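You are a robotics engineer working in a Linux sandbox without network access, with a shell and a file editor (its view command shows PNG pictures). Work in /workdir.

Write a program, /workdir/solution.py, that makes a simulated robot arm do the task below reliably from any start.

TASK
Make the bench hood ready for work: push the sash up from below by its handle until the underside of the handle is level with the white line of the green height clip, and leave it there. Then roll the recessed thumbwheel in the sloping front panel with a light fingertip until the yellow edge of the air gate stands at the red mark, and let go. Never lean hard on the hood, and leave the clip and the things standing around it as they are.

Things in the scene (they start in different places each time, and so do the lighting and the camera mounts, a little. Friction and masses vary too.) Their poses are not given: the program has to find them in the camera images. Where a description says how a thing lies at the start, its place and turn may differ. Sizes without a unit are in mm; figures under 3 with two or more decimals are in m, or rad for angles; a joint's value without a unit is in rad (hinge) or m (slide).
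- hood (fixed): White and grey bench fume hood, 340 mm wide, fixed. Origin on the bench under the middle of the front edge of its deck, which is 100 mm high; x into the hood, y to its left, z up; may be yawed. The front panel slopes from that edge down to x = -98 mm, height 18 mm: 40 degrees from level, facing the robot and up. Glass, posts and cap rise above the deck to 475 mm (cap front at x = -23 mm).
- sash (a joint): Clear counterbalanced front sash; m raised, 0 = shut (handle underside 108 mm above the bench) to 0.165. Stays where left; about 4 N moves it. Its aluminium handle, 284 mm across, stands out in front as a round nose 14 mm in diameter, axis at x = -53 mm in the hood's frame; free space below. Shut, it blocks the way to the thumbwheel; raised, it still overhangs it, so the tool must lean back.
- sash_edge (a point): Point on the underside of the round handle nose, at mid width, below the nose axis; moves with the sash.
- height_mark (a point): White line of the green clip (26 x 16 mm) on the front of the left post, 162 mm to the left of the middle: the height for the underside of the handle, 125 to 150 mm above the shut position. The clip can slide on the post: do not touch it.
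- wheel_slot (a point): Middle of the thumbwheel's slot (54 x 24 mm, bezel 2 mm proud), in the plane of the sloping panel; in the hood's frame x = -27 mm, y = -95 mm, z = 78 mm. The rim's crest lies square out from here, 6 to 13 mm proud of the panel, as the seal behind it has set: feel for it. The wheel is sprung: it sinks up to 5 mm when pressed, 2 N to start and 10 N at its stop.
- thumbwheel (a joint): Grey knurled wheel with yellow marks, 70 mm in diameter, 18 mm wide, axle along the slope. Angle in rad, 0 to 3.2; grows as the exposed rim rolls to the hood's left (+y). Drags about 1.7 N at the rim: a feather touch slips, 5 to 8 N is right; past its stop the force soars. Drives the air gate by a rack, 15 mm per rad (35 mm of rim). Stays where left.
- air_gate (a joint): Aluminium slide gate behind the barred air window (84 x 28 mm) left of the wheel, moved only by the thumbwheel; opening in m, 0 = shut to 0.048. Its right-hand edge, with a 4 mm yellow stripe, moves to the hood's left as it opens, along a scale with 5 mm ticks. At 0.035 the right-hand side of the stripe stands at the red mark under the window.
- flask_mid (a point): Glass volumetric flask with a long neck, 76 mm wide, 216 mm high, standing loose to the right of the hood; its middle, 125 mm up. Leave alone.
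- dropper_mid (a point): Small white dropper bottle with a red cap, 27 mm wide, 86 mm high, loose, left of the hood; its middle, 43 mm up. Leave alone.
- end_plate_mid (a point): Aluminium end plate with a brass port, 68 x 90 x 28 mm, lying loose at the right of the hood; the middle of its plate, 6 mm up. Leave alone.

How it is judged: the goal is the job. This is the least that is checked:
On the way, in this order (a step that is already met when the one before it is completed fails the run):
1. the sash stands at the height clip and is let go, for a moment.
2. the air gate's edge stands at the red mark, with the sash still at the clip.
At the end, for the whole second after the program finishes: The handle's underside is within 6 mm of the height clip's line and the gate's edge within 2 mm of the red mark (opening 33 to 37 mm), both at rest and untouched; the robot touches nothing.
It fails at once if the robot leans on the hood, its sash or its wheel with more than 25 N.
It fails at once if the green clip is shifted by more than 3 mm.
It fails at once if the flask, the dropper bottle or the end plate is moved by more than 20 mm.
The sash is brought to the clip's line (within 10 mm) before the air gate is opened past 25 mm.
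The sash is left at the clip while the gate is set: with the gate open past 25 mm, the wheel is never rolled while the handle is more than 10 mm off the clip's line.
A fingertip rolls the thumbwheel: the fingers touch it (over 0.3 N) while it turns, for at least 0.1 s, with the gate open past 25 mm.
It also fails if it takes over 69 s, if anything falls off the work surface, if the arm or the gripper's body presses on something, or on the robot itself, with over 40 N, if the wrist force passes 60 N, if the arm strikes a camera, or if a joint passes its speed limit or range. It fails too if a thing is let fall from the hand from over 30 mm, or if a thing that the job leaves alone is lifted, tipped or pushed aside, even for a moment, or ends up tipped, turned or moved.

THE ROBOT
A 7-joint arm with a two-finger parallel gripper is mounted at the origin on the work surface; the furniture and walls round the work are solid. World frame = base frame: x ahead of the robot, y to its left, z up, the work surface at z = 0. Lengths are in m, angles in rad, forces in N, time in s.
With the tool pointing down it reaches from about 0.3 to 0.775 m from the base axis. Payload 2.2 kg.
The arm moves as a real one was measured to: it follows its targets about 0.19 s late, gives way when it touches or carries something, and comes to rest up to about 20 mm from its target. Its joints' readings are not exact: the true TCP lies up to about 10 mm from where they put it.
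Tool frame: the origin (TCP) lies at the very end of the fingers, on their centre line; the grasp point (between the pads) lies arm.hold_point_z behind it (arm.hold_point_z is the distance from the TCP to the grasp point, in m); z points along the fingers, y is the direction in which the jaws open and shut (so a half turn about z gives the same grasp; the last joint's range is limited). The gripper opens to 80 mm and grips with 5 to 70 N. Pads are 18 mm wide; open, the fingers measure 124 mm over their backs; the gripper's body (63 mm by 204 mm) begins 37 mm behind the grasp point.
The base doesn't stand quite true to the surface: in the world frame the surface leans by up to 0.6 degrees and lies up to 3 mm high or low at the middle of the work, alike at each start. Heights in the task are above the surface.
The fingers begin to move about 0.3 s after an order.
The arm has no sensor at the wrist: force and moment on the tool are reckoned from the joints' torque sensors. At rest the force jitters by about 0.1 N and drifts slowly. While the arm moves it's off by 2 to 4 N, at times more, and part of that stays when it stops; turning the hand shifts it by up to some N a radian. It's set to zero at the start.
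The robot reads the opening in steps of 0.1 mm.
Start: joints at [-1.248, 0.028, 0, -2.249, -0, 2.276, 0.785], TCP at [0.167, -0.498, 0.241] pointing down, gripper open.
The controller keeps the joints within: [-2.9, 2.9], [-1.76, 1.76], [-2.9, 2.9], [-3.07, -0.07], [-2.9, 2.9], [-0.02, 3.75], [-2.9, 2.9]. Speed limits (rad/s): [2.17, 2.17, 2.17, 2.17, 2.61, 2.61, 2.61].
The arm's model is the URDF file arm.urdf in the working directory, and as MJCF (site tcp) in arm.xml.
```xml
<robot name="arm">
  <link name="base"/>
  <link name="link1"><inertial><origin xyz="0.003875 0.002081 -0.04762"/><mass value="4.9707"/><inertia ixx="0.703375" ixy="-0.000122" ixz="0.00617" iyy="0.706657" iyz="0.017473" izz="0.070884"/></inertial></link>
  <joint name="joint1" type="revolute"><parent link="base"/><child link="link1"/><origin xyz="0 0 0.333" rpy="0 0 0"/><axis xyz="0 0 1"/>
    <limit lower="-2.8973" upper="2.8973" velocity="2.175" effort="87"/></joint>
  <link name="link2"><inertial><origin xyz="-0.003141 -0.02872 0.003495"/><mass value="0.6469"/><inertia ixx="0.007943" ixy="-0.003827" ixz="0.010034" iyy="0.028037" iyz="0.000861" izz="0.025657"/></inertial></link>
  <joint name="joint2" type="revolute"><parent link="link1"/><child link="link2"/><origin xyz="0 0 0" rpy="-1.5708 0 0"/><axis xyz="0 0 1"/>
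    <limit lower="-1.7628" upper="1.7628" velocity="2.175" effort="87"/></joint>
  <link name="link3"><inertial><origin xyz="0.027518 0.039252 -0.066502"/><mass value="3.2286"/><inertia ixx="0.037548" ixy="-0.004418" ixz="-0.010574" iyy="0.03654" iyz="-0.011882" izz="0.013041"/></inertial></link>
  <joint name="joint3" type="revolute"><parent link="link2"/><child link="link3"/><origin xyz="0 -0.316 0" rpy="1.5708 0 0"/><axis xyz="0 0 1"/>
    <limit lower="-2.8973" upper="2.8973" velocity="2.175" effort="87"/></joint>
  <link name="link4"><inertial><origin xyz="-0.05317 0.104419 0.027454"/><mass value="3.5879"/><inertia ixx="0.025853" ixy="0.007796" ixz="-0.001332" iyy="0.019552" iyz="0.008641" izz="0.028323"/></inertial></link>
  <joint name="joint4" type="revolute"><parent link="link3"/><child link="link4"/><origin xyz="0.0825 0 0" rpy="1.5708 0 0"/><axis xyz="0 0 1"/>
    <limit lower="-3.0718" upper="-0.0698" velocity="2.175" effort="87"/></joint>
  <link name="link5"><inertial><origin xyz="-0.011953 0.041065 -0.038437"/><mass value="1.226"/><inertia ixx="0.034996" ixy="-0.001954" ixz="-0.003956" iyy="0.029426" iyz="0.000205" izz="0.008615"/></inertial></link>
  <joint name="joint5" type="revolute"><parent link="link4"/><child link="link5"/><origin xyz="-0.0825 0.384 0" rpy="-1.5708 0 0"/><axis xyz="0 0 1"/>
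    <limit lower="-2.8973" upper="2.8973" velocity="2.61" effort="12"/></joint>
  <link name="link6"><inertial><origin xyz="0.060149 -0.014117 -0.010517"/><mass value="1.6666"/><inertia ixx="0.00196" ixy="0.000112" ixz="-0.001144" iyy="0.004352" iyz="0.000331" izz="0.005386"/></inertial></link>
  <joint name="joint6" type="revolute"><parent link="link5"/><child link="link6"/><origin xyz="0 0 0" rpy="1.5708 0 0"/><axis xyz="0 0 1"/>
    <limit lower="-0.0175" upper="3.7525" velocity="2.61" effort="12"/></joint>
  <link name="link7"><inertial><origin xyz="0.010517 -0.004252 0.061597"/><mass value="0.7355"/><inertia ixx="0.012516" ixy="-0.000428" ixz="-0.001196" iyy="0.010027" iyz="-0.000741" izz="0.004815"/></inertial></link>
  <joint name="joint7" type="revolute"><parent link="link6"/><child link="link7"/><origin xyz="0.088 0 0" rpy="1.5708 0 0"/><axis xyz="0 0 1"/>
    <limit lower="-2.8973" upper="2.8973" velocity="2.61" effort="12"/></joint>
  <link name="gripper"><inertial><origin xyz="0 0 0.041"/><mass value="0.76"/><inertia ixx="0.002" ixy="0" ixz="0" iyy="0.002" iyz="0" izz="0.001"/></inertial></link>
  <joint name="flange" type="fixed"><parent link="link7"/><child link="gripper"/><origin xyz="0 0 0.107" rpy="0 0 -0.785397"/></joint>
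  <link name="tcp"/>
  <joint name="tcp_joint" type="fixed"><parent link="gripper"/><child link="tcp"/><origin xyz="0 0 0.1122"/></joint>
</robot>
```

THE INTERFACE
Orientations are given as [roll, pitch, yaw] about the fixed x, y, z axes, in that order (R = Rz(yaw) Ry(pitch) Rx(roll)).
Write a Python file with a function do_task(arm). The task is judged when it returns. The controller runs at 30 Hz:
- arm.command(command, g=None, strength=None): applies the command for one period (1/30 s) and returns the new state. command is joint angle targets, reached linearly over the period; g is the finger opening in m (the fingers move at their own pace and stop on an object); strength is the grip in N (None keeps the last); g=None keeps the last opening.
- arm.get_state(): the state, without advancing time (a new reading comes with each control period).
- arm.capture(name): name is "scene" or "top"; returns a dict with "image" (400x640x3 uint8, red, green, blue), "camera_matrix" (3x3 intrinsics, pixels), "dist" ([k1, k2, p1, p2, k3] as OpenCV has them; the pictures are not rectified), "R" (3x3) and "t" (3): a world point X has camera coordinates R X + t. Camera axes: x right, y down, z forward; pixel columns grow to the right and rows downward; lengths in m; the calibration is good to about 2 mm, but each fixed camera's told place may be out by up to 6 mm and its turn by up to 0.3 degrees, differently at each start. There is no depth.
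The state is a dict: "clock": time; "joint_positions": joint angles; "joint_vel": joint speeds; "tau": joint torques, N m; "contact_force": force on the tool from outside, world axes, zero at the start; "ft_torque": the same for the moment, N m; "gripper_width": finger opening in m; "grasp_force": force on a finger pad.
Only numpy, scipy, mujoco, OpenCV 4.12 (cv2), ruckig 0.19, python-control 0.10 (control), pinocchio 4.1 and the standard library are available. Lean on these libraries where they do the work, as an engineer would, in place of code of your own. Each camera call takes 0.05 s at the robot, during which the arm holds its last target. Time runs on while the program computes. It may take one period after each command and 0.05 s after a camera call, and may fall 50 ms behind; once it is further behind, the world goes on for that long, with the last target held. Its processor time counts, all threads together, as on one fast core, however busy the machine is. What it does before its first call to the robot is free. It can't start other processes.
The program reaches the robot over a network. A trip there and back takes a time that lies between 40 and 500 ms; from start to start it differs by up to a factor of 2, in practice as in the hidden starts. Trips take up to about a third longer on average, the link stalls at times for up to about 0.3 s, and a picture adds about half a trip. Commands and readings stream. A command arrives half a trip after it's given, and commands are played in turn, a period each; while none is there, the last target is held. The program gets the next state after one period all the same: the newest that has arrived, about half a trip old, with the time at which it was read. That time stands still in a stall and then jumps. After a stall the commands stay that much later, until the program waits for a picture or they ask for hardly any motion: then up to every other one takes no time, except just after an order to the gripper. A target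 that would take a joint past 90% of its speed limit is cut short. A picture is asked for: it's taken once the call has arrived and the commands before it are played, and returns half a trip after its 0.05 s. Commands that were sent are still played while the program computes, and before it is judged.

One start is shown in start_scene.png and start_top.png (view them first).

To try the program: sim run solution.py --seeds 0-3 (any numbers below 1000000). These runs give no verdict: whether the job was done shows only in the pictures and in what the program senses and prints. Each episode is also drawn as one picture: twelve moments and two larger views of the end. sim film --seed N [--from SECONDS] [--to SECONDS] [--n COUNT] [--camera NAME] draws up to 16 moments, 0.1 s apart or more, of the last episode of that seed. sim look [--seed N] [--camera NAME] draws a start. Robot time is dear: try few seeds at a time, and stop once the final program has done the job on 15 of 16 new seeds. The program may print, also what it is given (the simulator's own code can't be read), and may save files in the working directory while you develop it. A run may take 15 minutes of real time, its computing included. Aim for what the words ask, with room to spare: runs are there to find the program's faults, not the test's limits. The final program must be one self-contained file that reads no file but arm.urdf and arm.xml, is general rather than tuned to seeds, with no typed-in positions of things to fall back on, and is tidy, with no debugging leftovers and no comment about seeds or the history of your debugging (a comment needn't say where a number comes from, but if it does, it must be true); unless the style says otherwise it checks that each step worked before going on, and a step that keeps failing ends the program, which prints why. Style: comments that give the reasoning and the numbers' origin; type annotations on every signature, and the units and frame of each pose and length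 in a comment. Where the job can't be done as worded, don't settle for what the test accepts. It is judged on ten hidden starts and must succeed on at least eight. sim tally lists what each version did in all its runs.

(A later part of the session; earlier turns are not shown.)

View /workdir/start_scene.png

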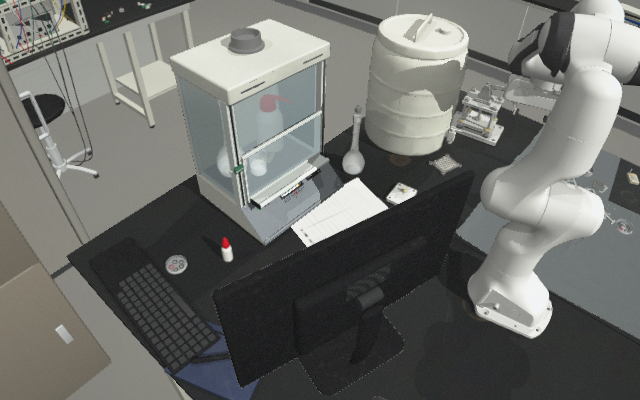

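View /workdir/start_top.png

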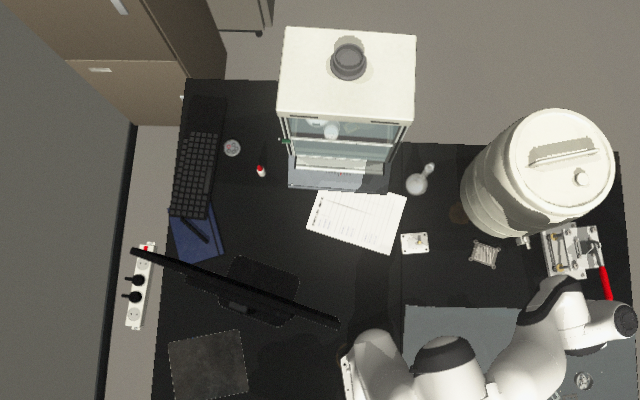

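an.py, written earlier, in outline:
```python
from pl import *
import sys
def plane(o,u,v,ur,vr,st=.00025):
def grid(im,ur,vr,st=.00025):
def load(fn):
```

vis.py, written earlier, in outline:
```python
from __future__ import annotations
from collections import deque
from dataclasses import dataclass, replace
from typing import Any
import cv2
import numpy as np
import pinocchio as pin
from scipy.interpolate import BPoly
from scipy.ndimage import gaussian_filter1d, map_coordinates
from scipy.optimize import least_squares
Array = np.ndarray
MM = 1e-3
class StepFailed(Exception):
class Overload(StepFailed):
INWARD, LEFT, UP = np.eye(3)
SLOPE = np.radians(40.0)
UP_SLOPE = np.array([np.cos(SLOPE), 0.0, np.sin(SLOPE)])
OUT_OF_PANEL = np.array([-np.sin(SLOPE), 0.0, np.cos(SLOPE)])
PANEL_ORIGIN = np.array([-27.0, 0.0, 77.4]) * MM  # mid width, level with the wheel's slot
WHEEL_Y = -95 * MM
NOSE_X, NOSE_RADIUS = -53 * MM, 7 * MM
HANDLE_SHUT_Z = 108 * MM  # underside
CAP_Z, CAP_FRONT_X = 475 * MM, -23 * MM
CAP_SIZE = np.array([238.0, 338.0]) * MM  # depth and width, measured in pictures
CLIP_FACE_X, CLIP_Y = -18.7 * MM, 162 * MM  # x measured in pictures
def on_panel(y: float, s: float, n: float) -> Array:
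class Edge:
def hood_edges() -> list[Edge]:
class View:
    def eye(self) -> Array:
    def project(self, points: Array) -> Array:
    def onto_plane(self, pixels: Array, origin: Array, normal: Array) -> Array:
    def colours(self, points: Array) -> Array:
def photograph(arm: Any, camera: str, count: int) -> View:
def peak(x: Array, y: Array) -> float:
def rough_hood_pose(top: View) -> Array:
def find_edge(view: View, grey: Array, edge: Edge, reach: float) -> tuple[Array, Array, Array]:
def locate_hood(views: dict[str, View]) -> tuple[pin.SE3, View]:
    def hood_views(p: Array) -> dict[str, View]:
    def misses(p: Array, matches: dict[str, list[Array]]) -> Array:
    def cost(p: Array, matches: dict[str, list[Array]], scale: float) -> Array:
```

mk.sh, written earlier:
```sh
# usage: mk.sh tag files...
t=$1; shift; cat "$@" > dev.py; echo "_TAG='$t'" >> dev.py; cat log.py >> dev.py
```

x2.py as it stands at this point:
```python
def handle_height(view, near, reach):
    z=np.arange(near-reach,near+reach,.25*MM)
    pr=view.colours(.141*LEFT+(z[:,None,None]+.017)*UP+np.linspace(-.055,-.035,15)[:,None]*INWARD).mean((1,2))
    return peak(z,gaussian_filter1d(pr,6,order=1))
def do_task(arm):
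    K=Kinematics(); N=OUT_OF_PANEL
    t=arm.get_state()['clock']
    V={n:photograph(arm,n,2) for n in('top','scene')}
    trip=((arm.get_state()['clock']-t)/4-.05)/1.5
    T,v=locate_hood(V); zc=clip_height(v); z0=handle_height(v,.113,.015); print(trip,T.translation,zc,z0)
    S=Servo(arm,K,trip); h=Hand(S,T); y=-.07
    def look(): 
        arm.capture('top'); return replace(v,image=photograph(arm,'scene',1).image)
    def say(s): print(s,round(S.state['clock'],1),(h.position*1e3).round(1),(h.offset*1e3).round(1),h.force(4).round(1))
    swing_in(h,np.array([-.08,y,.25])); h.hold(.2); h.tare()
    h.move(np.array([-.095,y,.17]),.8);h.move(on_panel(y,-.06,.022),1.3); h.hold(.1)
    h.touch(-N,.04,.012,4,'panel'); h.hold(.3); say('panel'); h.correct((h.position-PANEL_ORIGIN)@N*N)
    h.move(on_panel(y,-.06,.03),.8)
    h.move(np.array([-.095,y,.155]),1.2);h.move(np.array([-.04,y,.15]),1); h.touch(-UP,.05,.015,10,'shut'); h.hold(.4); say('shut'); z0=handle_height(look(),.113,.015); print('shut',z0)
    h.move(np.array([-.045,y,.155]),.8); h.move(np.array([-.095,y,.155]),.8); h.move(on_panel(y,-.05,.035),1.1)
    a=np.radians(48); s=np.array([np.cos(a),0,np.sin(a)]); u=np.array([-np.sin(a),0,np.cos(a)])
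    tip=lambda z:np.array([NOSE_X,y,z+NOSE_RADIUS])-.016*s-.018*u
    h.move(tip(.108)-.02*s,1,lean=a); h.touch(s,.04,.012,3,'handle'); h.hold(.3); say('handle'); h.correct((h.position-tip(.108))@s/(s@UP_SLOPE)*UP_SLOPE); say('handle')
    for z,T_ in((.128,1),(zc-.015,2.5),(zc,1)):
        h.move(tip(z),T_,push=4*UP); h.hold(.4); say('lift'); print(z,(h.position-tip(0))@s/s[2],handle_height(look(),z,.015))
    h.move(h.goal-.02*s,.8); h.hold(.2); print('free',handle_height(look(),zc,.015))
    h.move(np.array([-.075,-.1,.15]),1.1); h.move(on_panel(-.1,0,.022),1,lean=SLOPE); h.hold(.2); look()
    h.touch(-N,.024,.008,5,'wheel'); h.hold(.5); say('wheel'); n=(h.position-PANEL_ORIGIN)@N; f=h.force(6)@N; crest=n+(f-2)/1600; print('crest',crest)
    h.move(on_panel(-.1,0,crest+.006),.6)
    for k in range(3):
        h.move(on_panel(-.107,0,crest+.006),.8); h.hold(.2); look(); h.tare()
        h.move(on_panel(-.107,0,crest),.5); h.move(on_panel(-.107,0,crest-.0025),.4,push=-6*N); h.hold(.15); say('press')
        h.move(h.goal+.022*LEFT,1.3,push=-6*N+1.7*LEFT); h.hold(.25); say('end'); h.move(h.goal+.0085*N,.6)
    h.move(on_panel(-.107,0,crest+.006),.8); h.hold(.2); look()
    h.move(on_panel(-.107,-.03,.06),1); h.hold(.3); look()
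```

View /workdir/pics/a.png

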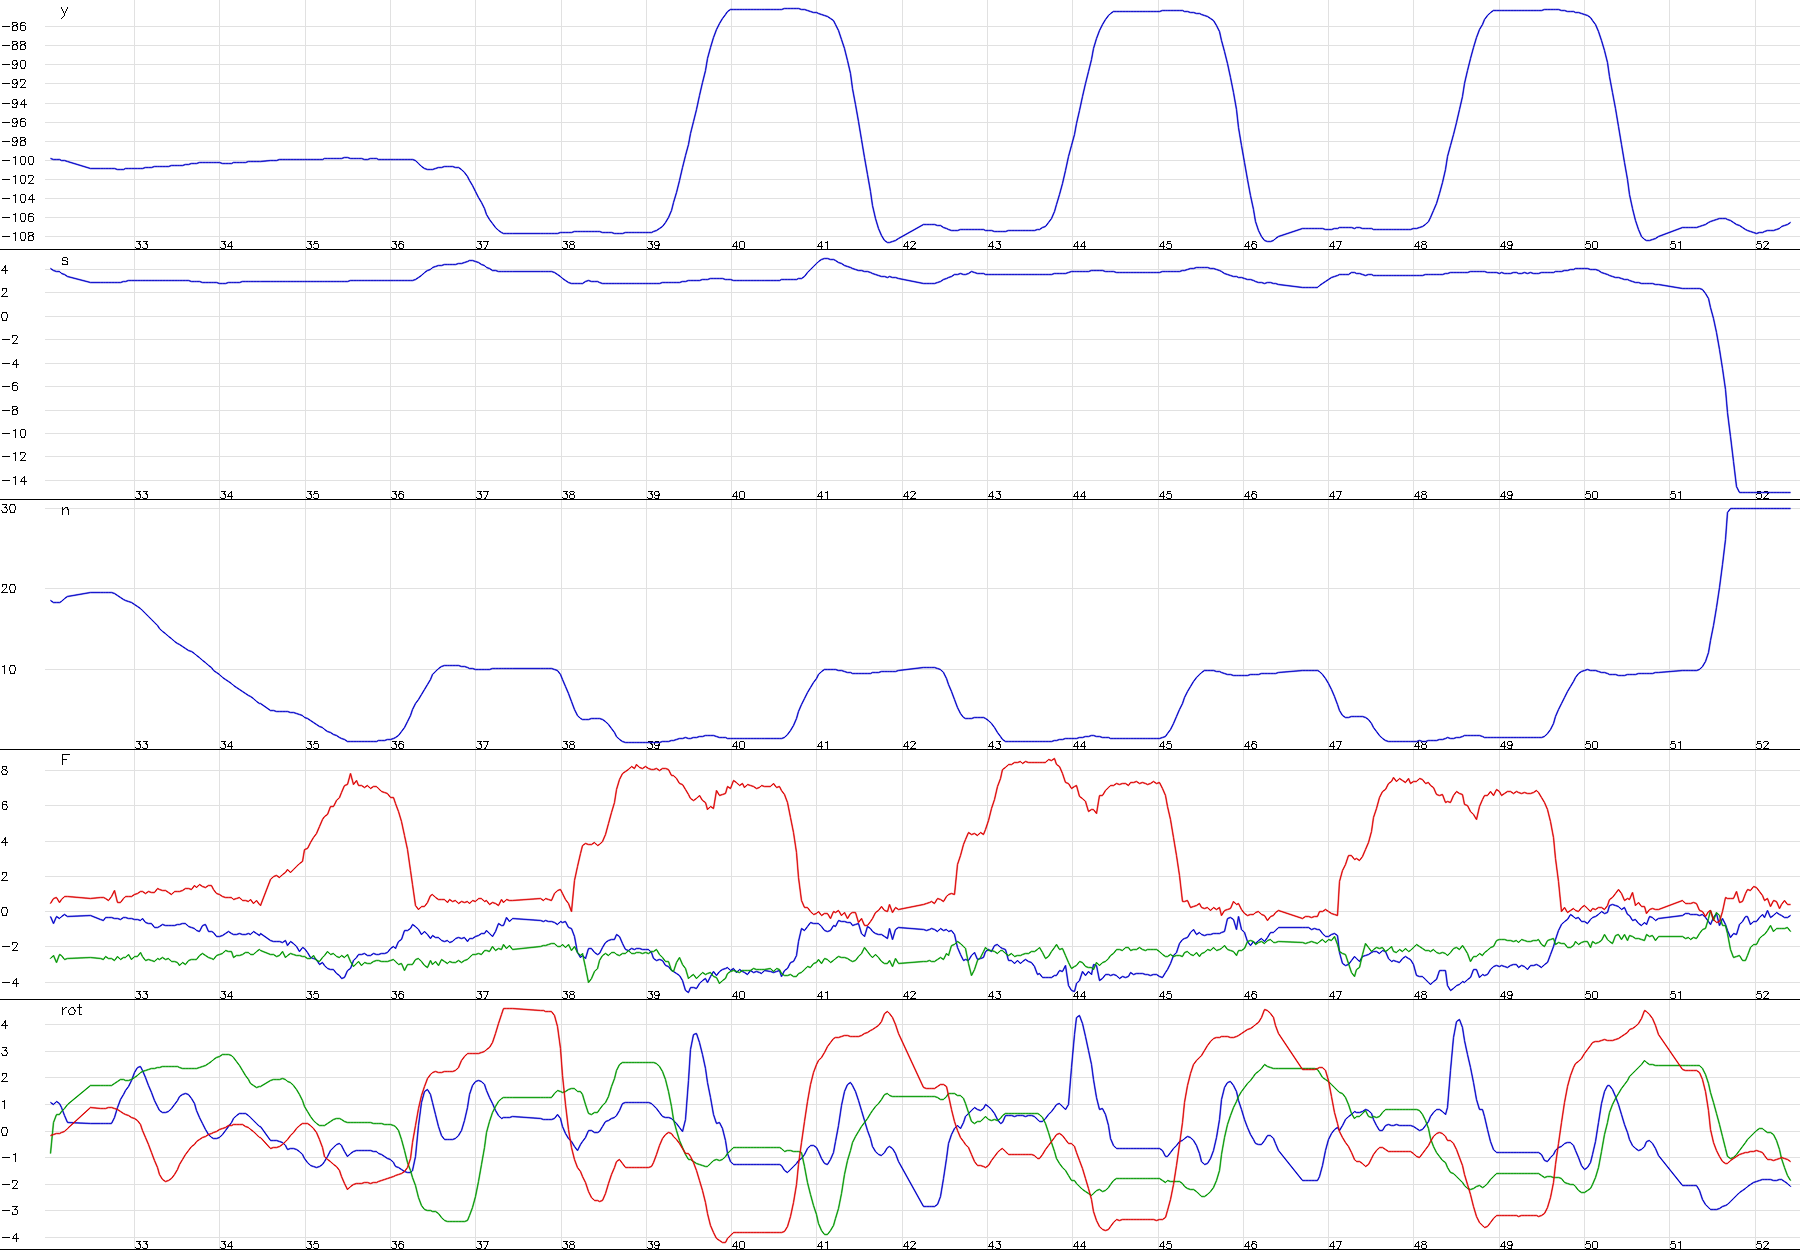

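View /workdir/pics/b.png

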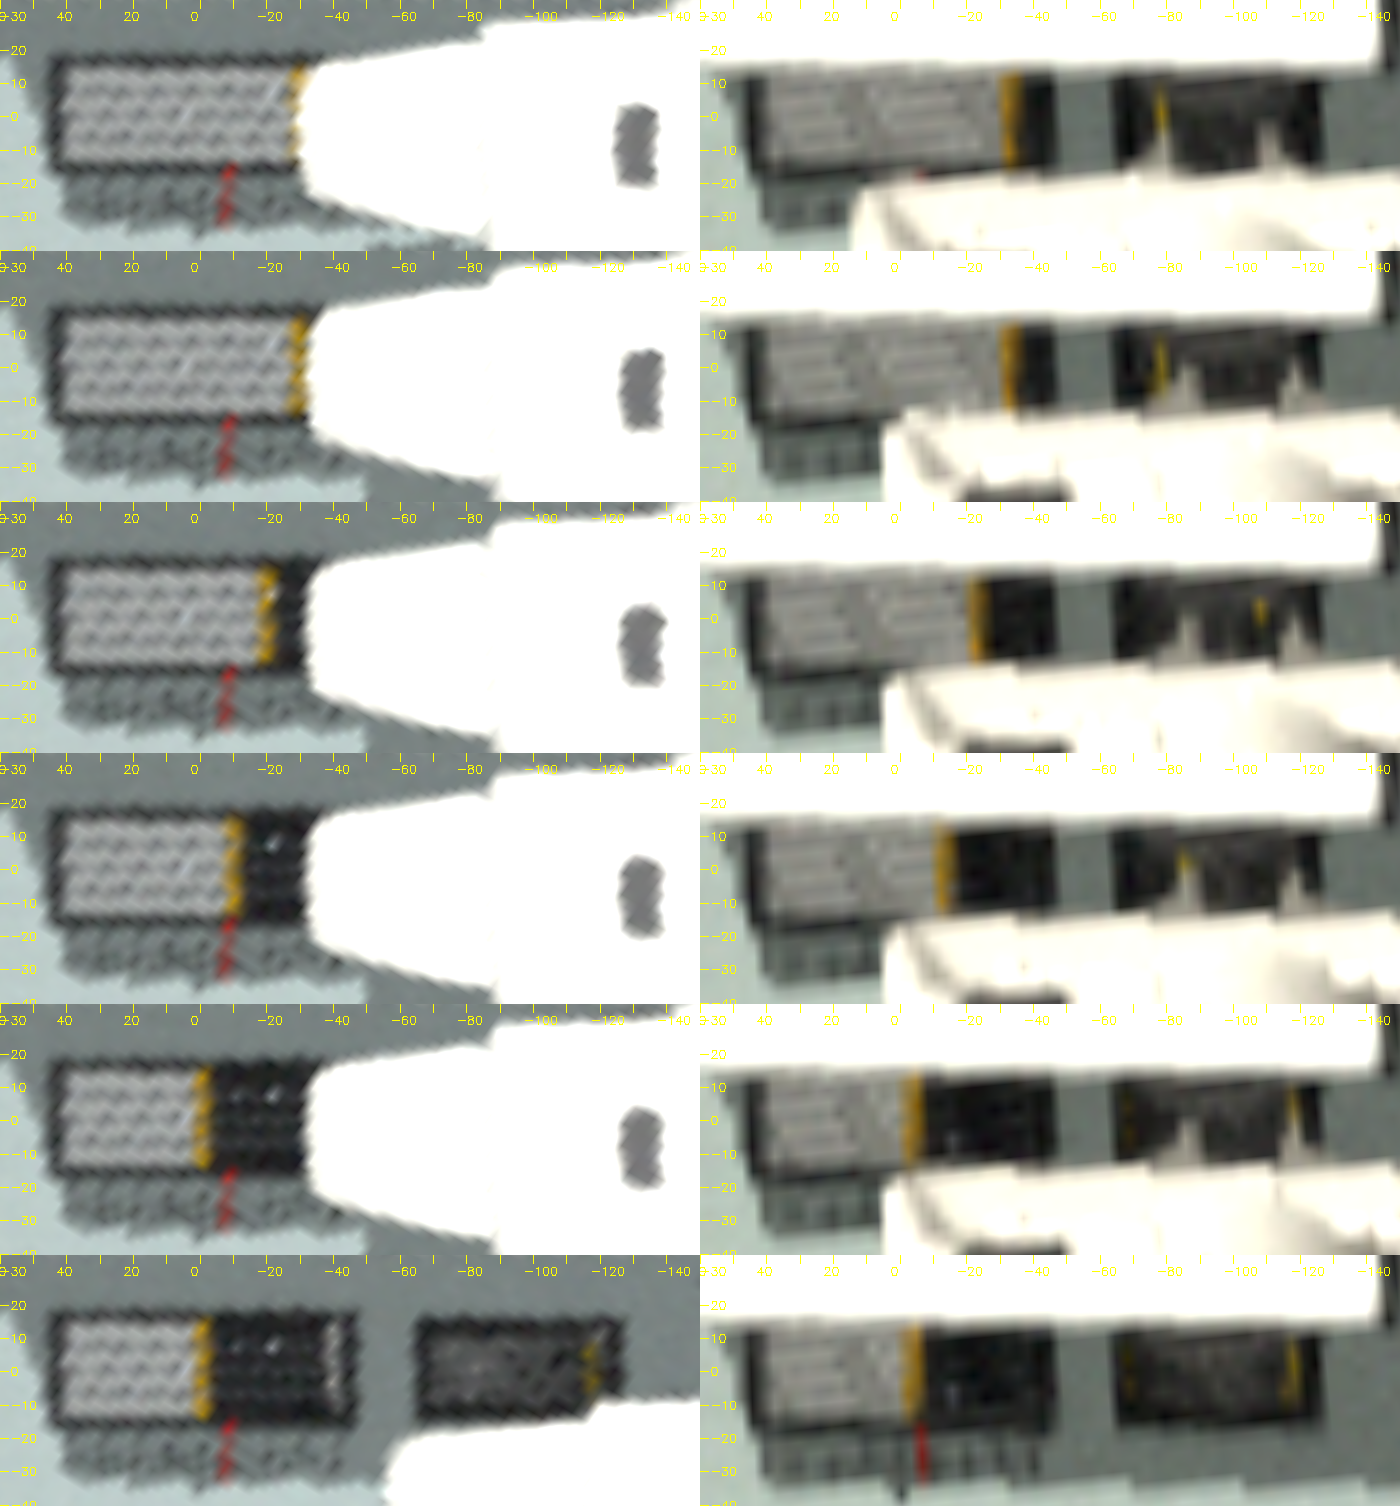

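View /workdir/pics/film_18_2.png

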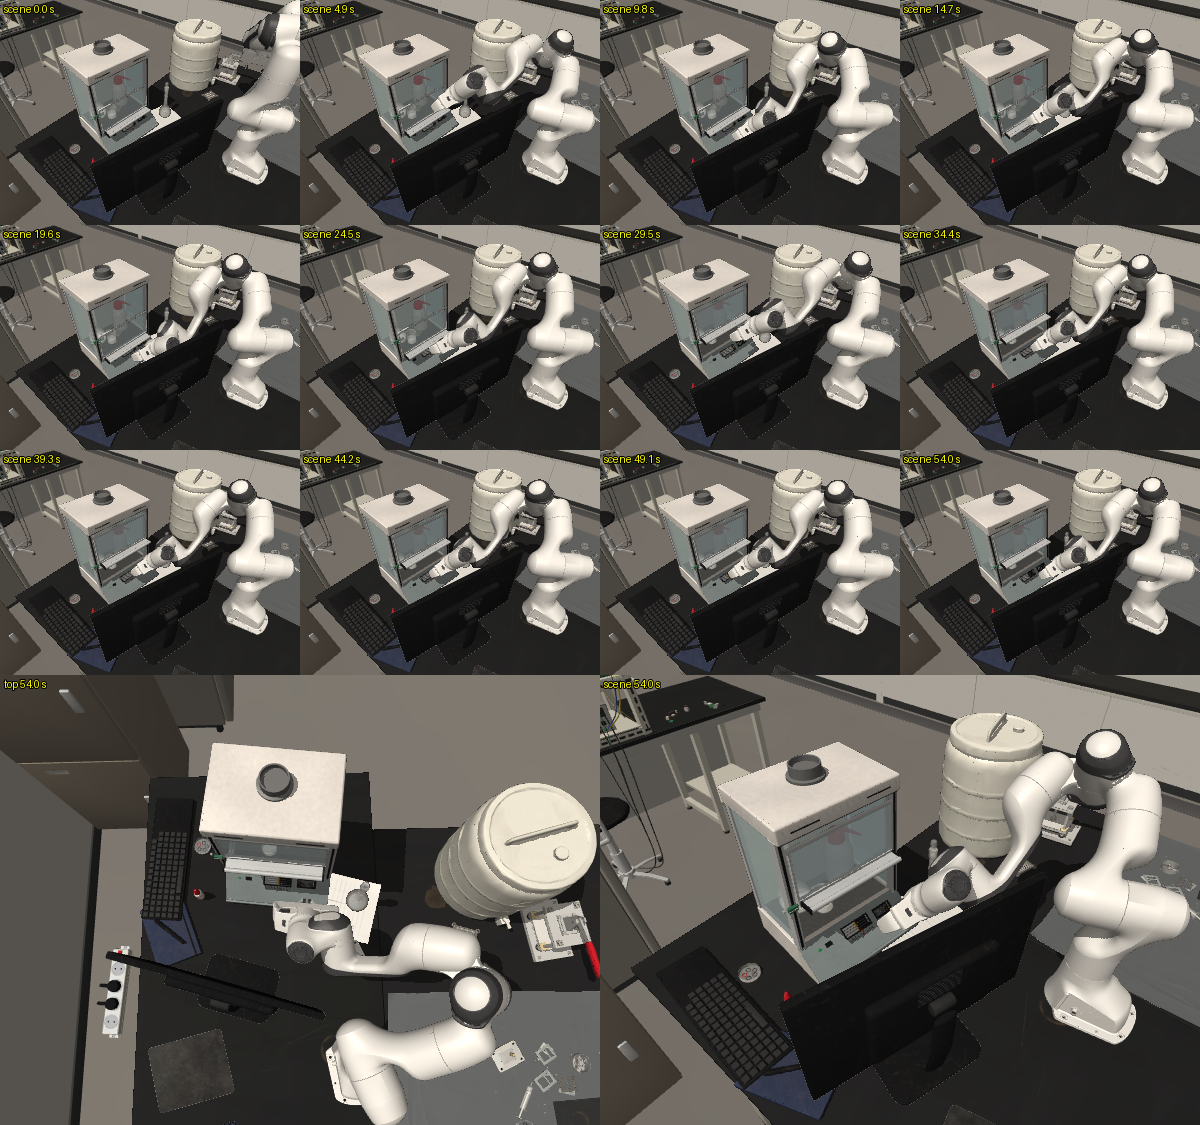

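```bash
cd /workdir; sed -i 's/for k in range(3)/for k in range(2)/' x2.py; sh mk.sh x2 vis.py kin.py par.py servo.py x2.py; sim run dev.py --seeds 1; sim run dev.py --seeds 3
```

```text
seed 1: ran (48.51 s, 0.1 s of it while the program computed)
  peaks (forces smoothed over 0.04 s; joint_speed as a share of its limit): {'wrist_N': 16.54, 'joint_speed': 0.67}
  printed:
    0.04028333333333333 [ 0.58420327  0.19478886 -0.00158992] 0.2410483081412071 0.108738174176691
    panel 9.4 [-72.8 -70.6  38.8] [0. 0. 0.] [-5.2 -1.1  6. ]
    shut 15.3 [-37.4 -69.4 124. ] [ 0.1  0.  -0.1] [4.2 1.5 6.8]
    shut 0.10685820097955949
    handle 21.9 [-49.1 -69.7  92.6] [ 0.1  0.  -0.1] [-2.7 -0.4 -3.6]
    handle 21.9 [-50.6 -69.7  91.3] [1.6 0.  1.2] [-2.7 -0.4 -3.6]
    lift 23.3 [-50.6 -69.6 111.9] [1.6 0.  1.2] [-0.9  1.6 -2.9]
    0.128 0.12856970139705468 0.1272858103874599
    lift 26.4 [-50.1 -69.7 209.5] [1.6 0.  1.2] [-0.   2.3 -4.3]
    0.22604830814120708 0.2265960703509191 0.22455941445018504
    lift 28.1 [-50.4 -69.7 224.3] [1.6 0.  1.2] [-0.8  1.7 -4.9]
    0.2410483081412071 0.2412136647138057 0.23819204069685013
    free 0.23807771636311956
    wheel 35.0 [ -29.7 -100.7   80.6] [1.6 0.  1.2] [-4.6 -1.3  4.7]
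    crest 0.007054055978791249
    press 37.8 [ -29.7 -107.4   80.7] [1.6 0.  1.2] [-2.9 -0.7  4.1]
    end 39.4 [-29.5 -85.5  80.7] [1.6 0.  1.2] [-2.4 -2.   4.7]
    press 42.3 [ -30.2 -106.4   80.3] [1.6 0.  1.2] [-4.8 -0.8  5. ]
    end 43.8 [-29.9 -85.3  80.4] [1.6 0.  1.2] [-5.5 -2.5  3.9]
    data/r_x2_16792.pkl end clock 47.2
seed 1 drawn, picture: /workdir/pics/film_19_1.png
1 run
seed 3: ran (48.58 s, 0.12 s of it while the program computed)
  peaks (forces smoothed over 0.04 s; joint_speed as a share of its limit): {'wrist_N': 14.28, 'joint_speed': 0.67}
  printed:
    0.0375 [6.92667874e-01 9.64604254e-02 1.47684016e-04] 0.24795968839403784 0.10934047756568936
    panel 9.6 [-72.8 -70.2  38.1] [0. 0. 0.] [-3.   0.6  2.3]
    shut 15.6 [-38.9 -69.9 121.8] [ 0.4  0.  -0.5] [ 0.9 -0.6  8.9]
    shut 0.10648484488344251
    handle 21.9 [-51.  -70.4  90.1] [ 0.4  0.  -0.5] [-4.1 -0.8 -2.7]
    handle 21.9 [-50.1 -70.4  90.9] [-0.4  0.  -1.2] [-4.1 -0.8 -2.7]
    lift 23.3 [-50.2 -70.4 112.3] [-0.4  0.  -1.2] [-0.8  0.2 -3.3]
    0.128 0.12933845857100515 0.12809186258115288
    lift 26.5 [-50.3 -70.6 216.2] [-0.4  0.  -1.2] [-2.4 -0.2 -4.8]
    0.23295968839403786 0.23319123353508656 0.23078704150343088
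    lift 28.1 [-50.1 -70.7 231. ] [-0.4  0.  -1.2] [-2.9 -1.6 -5.8]
    0.24795968839403784 0.24811520936276787 0.24549227425616918
    free 0.24549622566432489
    wheel 35.1 [-30.3 -99.7  80.4] [-0.4  0.  -1.2] [-4.1  0.3  3.4]
    crest 0.006554664401114639
    press 37.9 [ -29.2 -107.7   80.5] [-0.4  0.  -1.2] [-4.  -1.   5.5]
    end 39.5 [-29.2 -84.2  80.9] [-0.4  0.  -1.2] [-2.8 -1.4  5.4]
    press 42.3 [ -30.  -106.9   79.9] [-0.4  0.  -1.2] [-4.6 -0.9  4.2]
    end 43.9 [-29.6 -84.1  80.1] [-0.4  0.  -1.2] [-4.4 -1.7  4. ]
    data/r_x2_15544.pkl end clock 47.3
seed 3 drawn, picture: /workdir/pics/film_20_3.png
1 run
```

```bash
cd /workdir; cat > gt.py <<'E'
from an import *
import glob
def stripe(v,depth,s=(-9,9)):
    y=np.arange(-48,14,.25)*MM
    c=v.colours(on_panel(0,0,depth)+y[:,None,None]*LEFT+np.linspace(*s,19)[:,None]*MM*UP_SLOPE).mean(1)
    w=v.colours(on_panel(0,0,depth)+np.linspace(18,34,9)[:,None,None]*MM*LEFT+np.linspace(*s,19)[:,None]*MM*UP_SLOPE).mean((0,1))
    c=c/w; a=c[:,0]-c[:,2]; i=np.argmax(gaussian_filter1d(a,6)); k=abs(y-y[i])<7*MM; ww=np.maximum(a[k]-.15*a[i],0)
    return (ww@y[k]/ww.sum())*1e3,a[i]
def red(v):
    y=np.arange(-16,2,.25)*MM
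    c=v.colours(on_panel(0,0,.0003)+y[:,None,None]*LEFT+np.linspace(-31,-22,13)[:,None]*MM*UP_SLOPE).mean(1)
    a=c[:,0]-c[:,1]*np.median(c[:,0]/c[:,1]); ww=np.maximum(a-.15*a.max(),0); return ww@y/ww.sum()*1e3,a.max()
if __name__=='__main__':
  for f in sorted(glob.glob('data/r_x2*')):
    L,P,T=load(f); t,p,F,Q=traces(L,T); print(f)
    for n in('top','scene'):
        V=[v for m,i,v in P if m==n]; e=V[0].eye-on_panel(-.005,0,0)
        print(n,'ratio',round(e[1]/(e@OUT_OF_PANEL),2),round(e@UP_SLOPE/(e@OUT_OF_PANEL),2),'red',np.round([red(V[0]),red(V[-1])],2).tolist()); print('   ',np.round([stripe(v,-.009) for v in V[-6:]],2).tolist())
    a=np.linalg.norm(F,axis=1); print('peak at',t[a.argmax()],a.max())
    k=np.where((t>31)&(t<37)&(F[:,2]-F[t<32][-1,2]>5))[0][0]+8; n=p[k-70:k,2]; f=F[k-70:k,2]; m=n<n[-1]+7
    cs=np.arange(n[-1],n[-1]+5,.05); r=[np.std(f[m]-(n[m]<c)*(2+1.6*(c-n[m]))) for c in cs]; print('crest',cs[np.argmin(r)],min(r)); print(np.c_[n,f][m][::2].round(1).tolist())
E
python gt.py; cat > h3.py <<'E'
from vis import *
import pickle
def hh(view,near,reach):
    z=np.arange(near-reach,near+reach,.25*MM)
    pr=view.colours(.1385*LEFT+(z[:,None,None]+.0115)*UP+np.linspace(-.052,-.030,15)[:,None]*INWARD).mean((1,2))
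    d=gaussian_filter1d(pr,6,order=1)*4
    return round(peak(z,d)*1e3,1),round(float(d.max()),1)
print([hh(v,.113,.015) for v in pickle.load(open('data/vs.pk','rb'))])
import an,glob
for f in sorted(glob.glob('data/r_x2*')):
    L,P,T=an.load(f); V=[v for m,i,v in P if m=='scene']; print([hh(v,z,.02) for v,z in zip(V[1:],[.113,.108,.128,.23]+[.245]*9)])
E
python h3.py; python an.py data/r_x2_16792.pkl 5
```

View /workdir/pics/b.png

View /workdir/pics/a.png

```text
data/r_x2_15544.pkl
top ratio 0.06 0.4 red [[-7.3, 51.82], [-7.3, 83.72]]
    [[-26.2, 0.57], [-26.21, 0.65], [-26.17, 0.65], [-16.21, 0.64], [-6.58, 0.94], [-6.56, 0.97]]
scene ratio 0.63 0.03 red [[-7.03, 28.73], [-7.12, 36.77]]
    [[-27.76, 0.58], [-27.78, 0.59], [-27.86, 0.59], [-17.76, 0.67], [-8.07, 0.58], [-8.13, 0.56]]
peak at 15.375 14.331782849106663
crest 6.836731028536995 0.7867813394230255
[[9.9, 0.0], [9.4, -0.2], [8.9, -0.1], [8.4, -0.2], [7.9, -0.3], [7.4, -0.2], [7.0, 1.0], [6.7, 1.5], [6.6, 1.6], [6.5, 1.7], [6.2, 2.2], [5.7, 2.6], [5.2, 3.4], [4.8, 4.3], [4.4, 4.4], [4.0, 5.0], [3.6, 5.4], [3.2, 5.0], [3.1, 5.7]]
data/r_x2_16792.pkl
top ratio 0.02 0.48 red [[-6.29, 24.12], [-6.61, 56.93]]
    [[-35.93, 0.9], [-35.94, 0.9], [-35.79, 0.86], [-26.47, 1.02], [-17.39, 1.05], [-17.39, 1.04]]
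scene ratio 0.69 0.17 red [[-7.12, 43.55], [-7.13, 42.84]]
    [[-38.05, 0.82], [-38.08, 0.84], [-38.0, 0.83], [-27.93, 0.77], [-19.02, 0.8], [-19.01, 0.8]]
peak at 9.1417 22.38300889740278
crest 7.160218658784625 0.4883696851726188
[[10.9, 3.2], [10.4, 3.1], [9.8, 2.8], [9.3, 2.6], [8.8, 2.7], [8.2, 2.7], [7.7, 2.6], [7.3, 3.8], [7.0, 4.3], [6.8, 4.6], [6.6, 5.1], [6.2, 5.7], [5.8, 6.4], [5.3, 7.2], [4.8, 7.7], [4.3, 8.8], [4.1, 9.3], [4.1, 9.1]]
data/r_x2_17750.pkl
top ratio -0.09 0.49 red [[-6.81, 25.68], [-6.67, 53.74]]
    [[-32.23, 0.62], [-32.16, 0.65], [-22.29, 0.5], [-12.38, 0.6], [-3.07, 0.67], [-3.05, 0.66]]
scene ratio 0.42 0.05 red [[-7.34, 41.67], [-7.44, 41.44]]
    [[-33.45, 0.36], [-33.6, 0.68], [-23.66, 0.65], [-13.9, 0.63], [-4.44, 0.62], [-4.47, 0.63]]
peak at 15.1583 13.281571128553777
crest 5.082926407917276 0.5187739025607114
[[8.3, 0.8], [7.8, 0.8], [7.4, 0.7], [6.9, 0.6], [6.4, 0.5], [5.9, 0.4], [5.8, 0.4], [5.0, 1.8], [4.9, 2.1], [4.9, 2.1], [4.8, 2.4], [4.7, 2.4], [4.5, 2.7], [4.2, 3.5], [3.7, 3.9], [3.3, 4.4], [2.8, 5.3], [2.4, 5.5], [2.0, 6.0], [1.7, 6.5]]
[(110.5, 11.2), (111.1, 19.9), (117.8, 12.3), (116.0, 17.1), (108.6, 14.6), (116.3, 12.9), (112.0, 20.6), (116.8, 14.2), (110.5, 15.8), (114.7, 12.4), (110.9, 13.7), (109.6, 19.8), (112.5, 24.8), (110.0, 16.2), (112.5, 15.8), (110.1, 14.9)]
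[(111.1, 20.0), (108.3, 20.0), (129.8, 22.4), (233.0, 24.1), (247.9, 25.0), (247.9, 25.2), (247.9, 25.3), (248.0, 25.0), (247.9, 24.9), (247.9, 25.1), (247.9, 24.9)]
[(110.5, 11.2), (108.4, 10.9), (129.2, 11.5), (226.7, 12.8), (240.6, 13.2), (240.5, 13.0), (240.6, 13.1), (240.6, 13.5), (240.7, 12.9), (240.6, 13.0), (240.6, 13.1)]
[(117.8, 12.3), (108.4, 11.6), (127.8, 13.2), (233.3, 16.5), (248.6, 15.9), (248.6, 16.2), (248.5, 16.1), (248.6, 16.1), (248.5, 16.0), (248.5, 16.1), (248.5, 16.0), (248.5, 16.0)]
```

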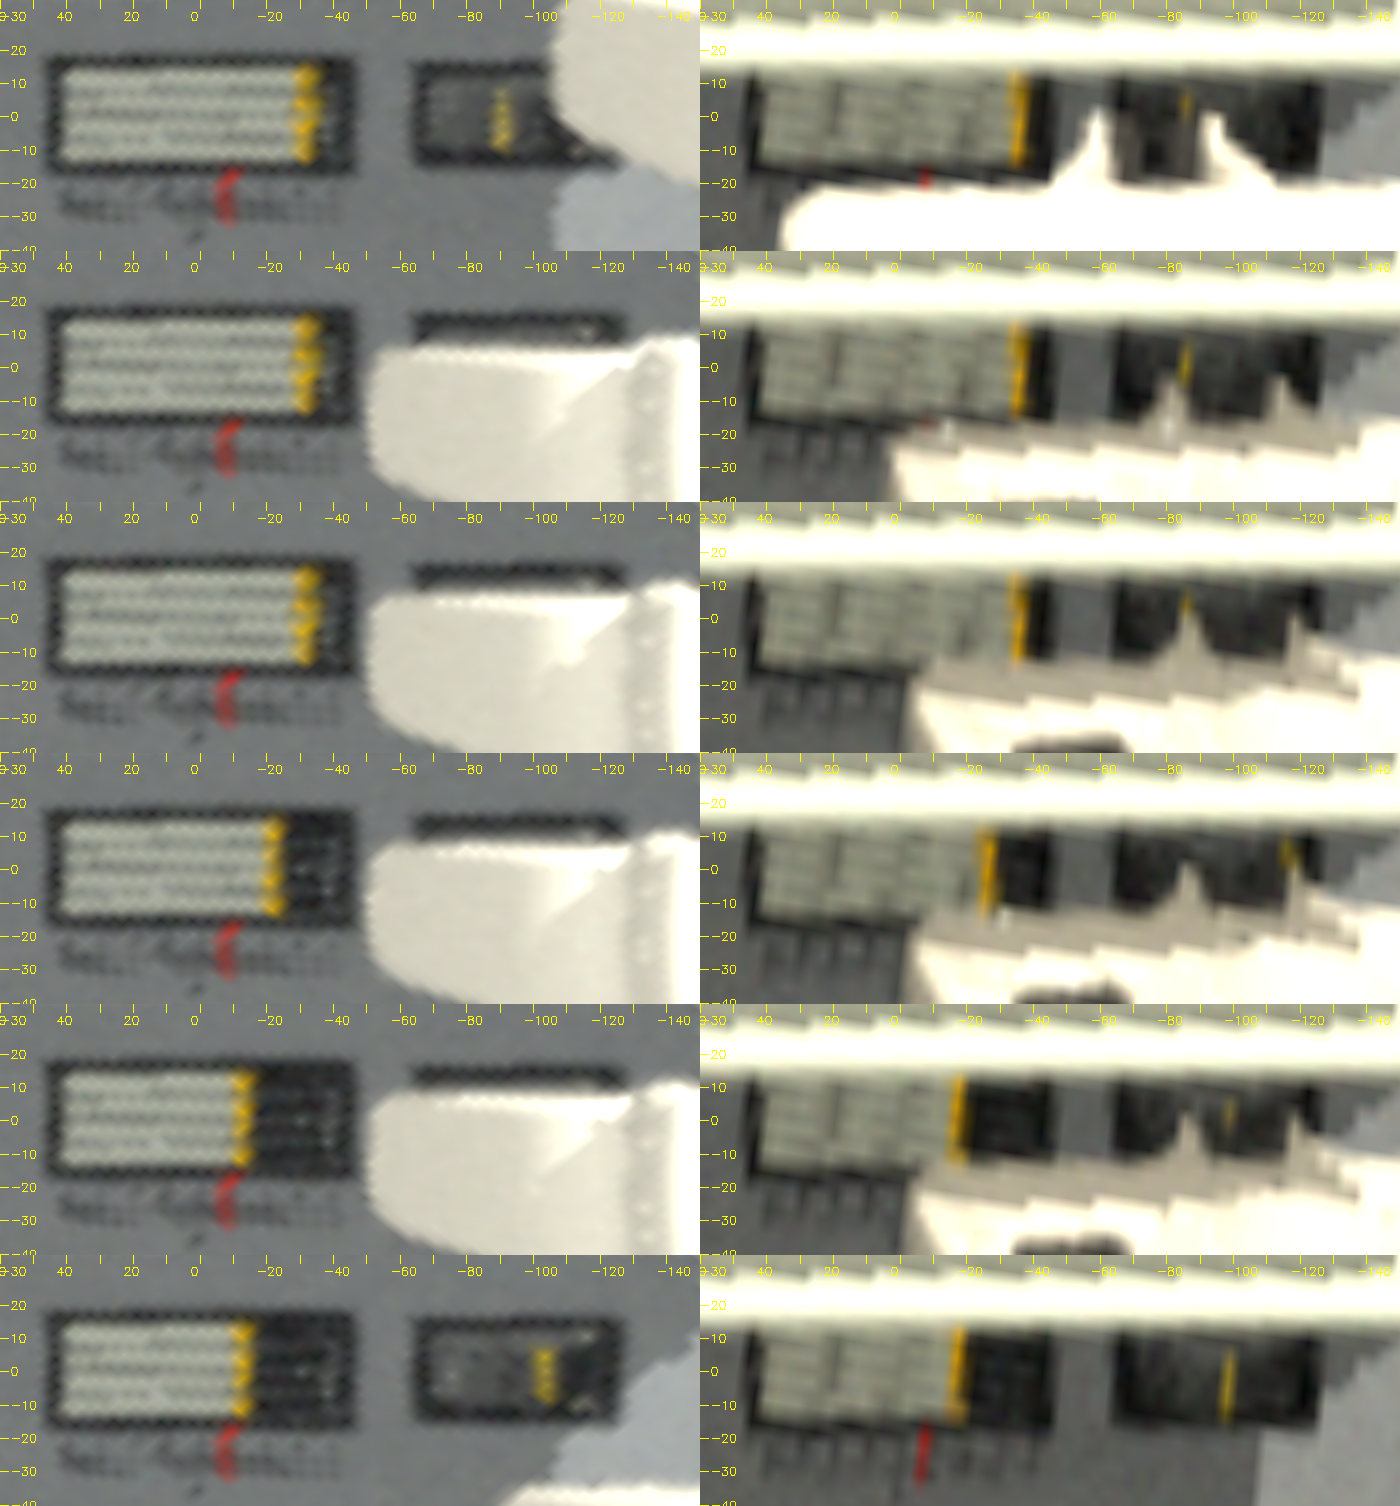

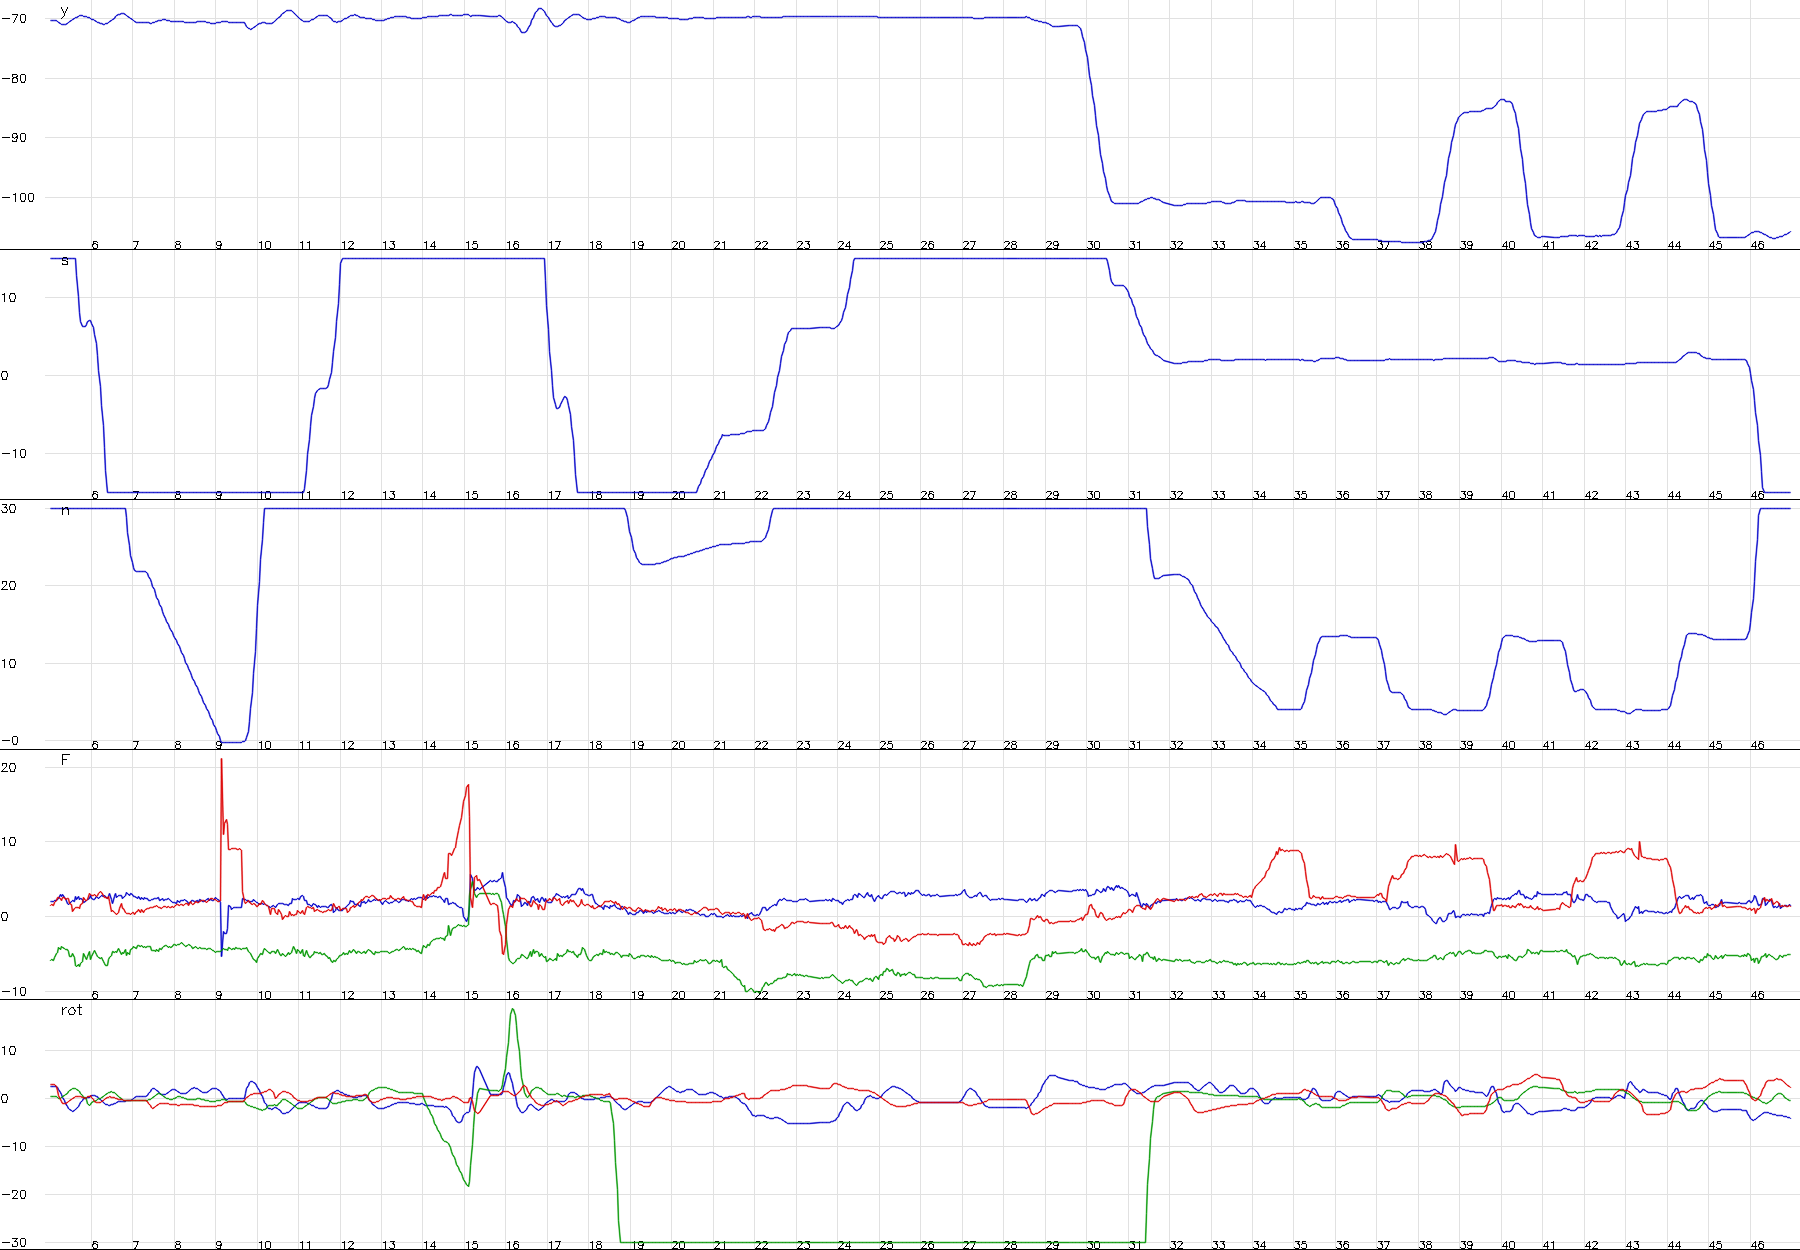

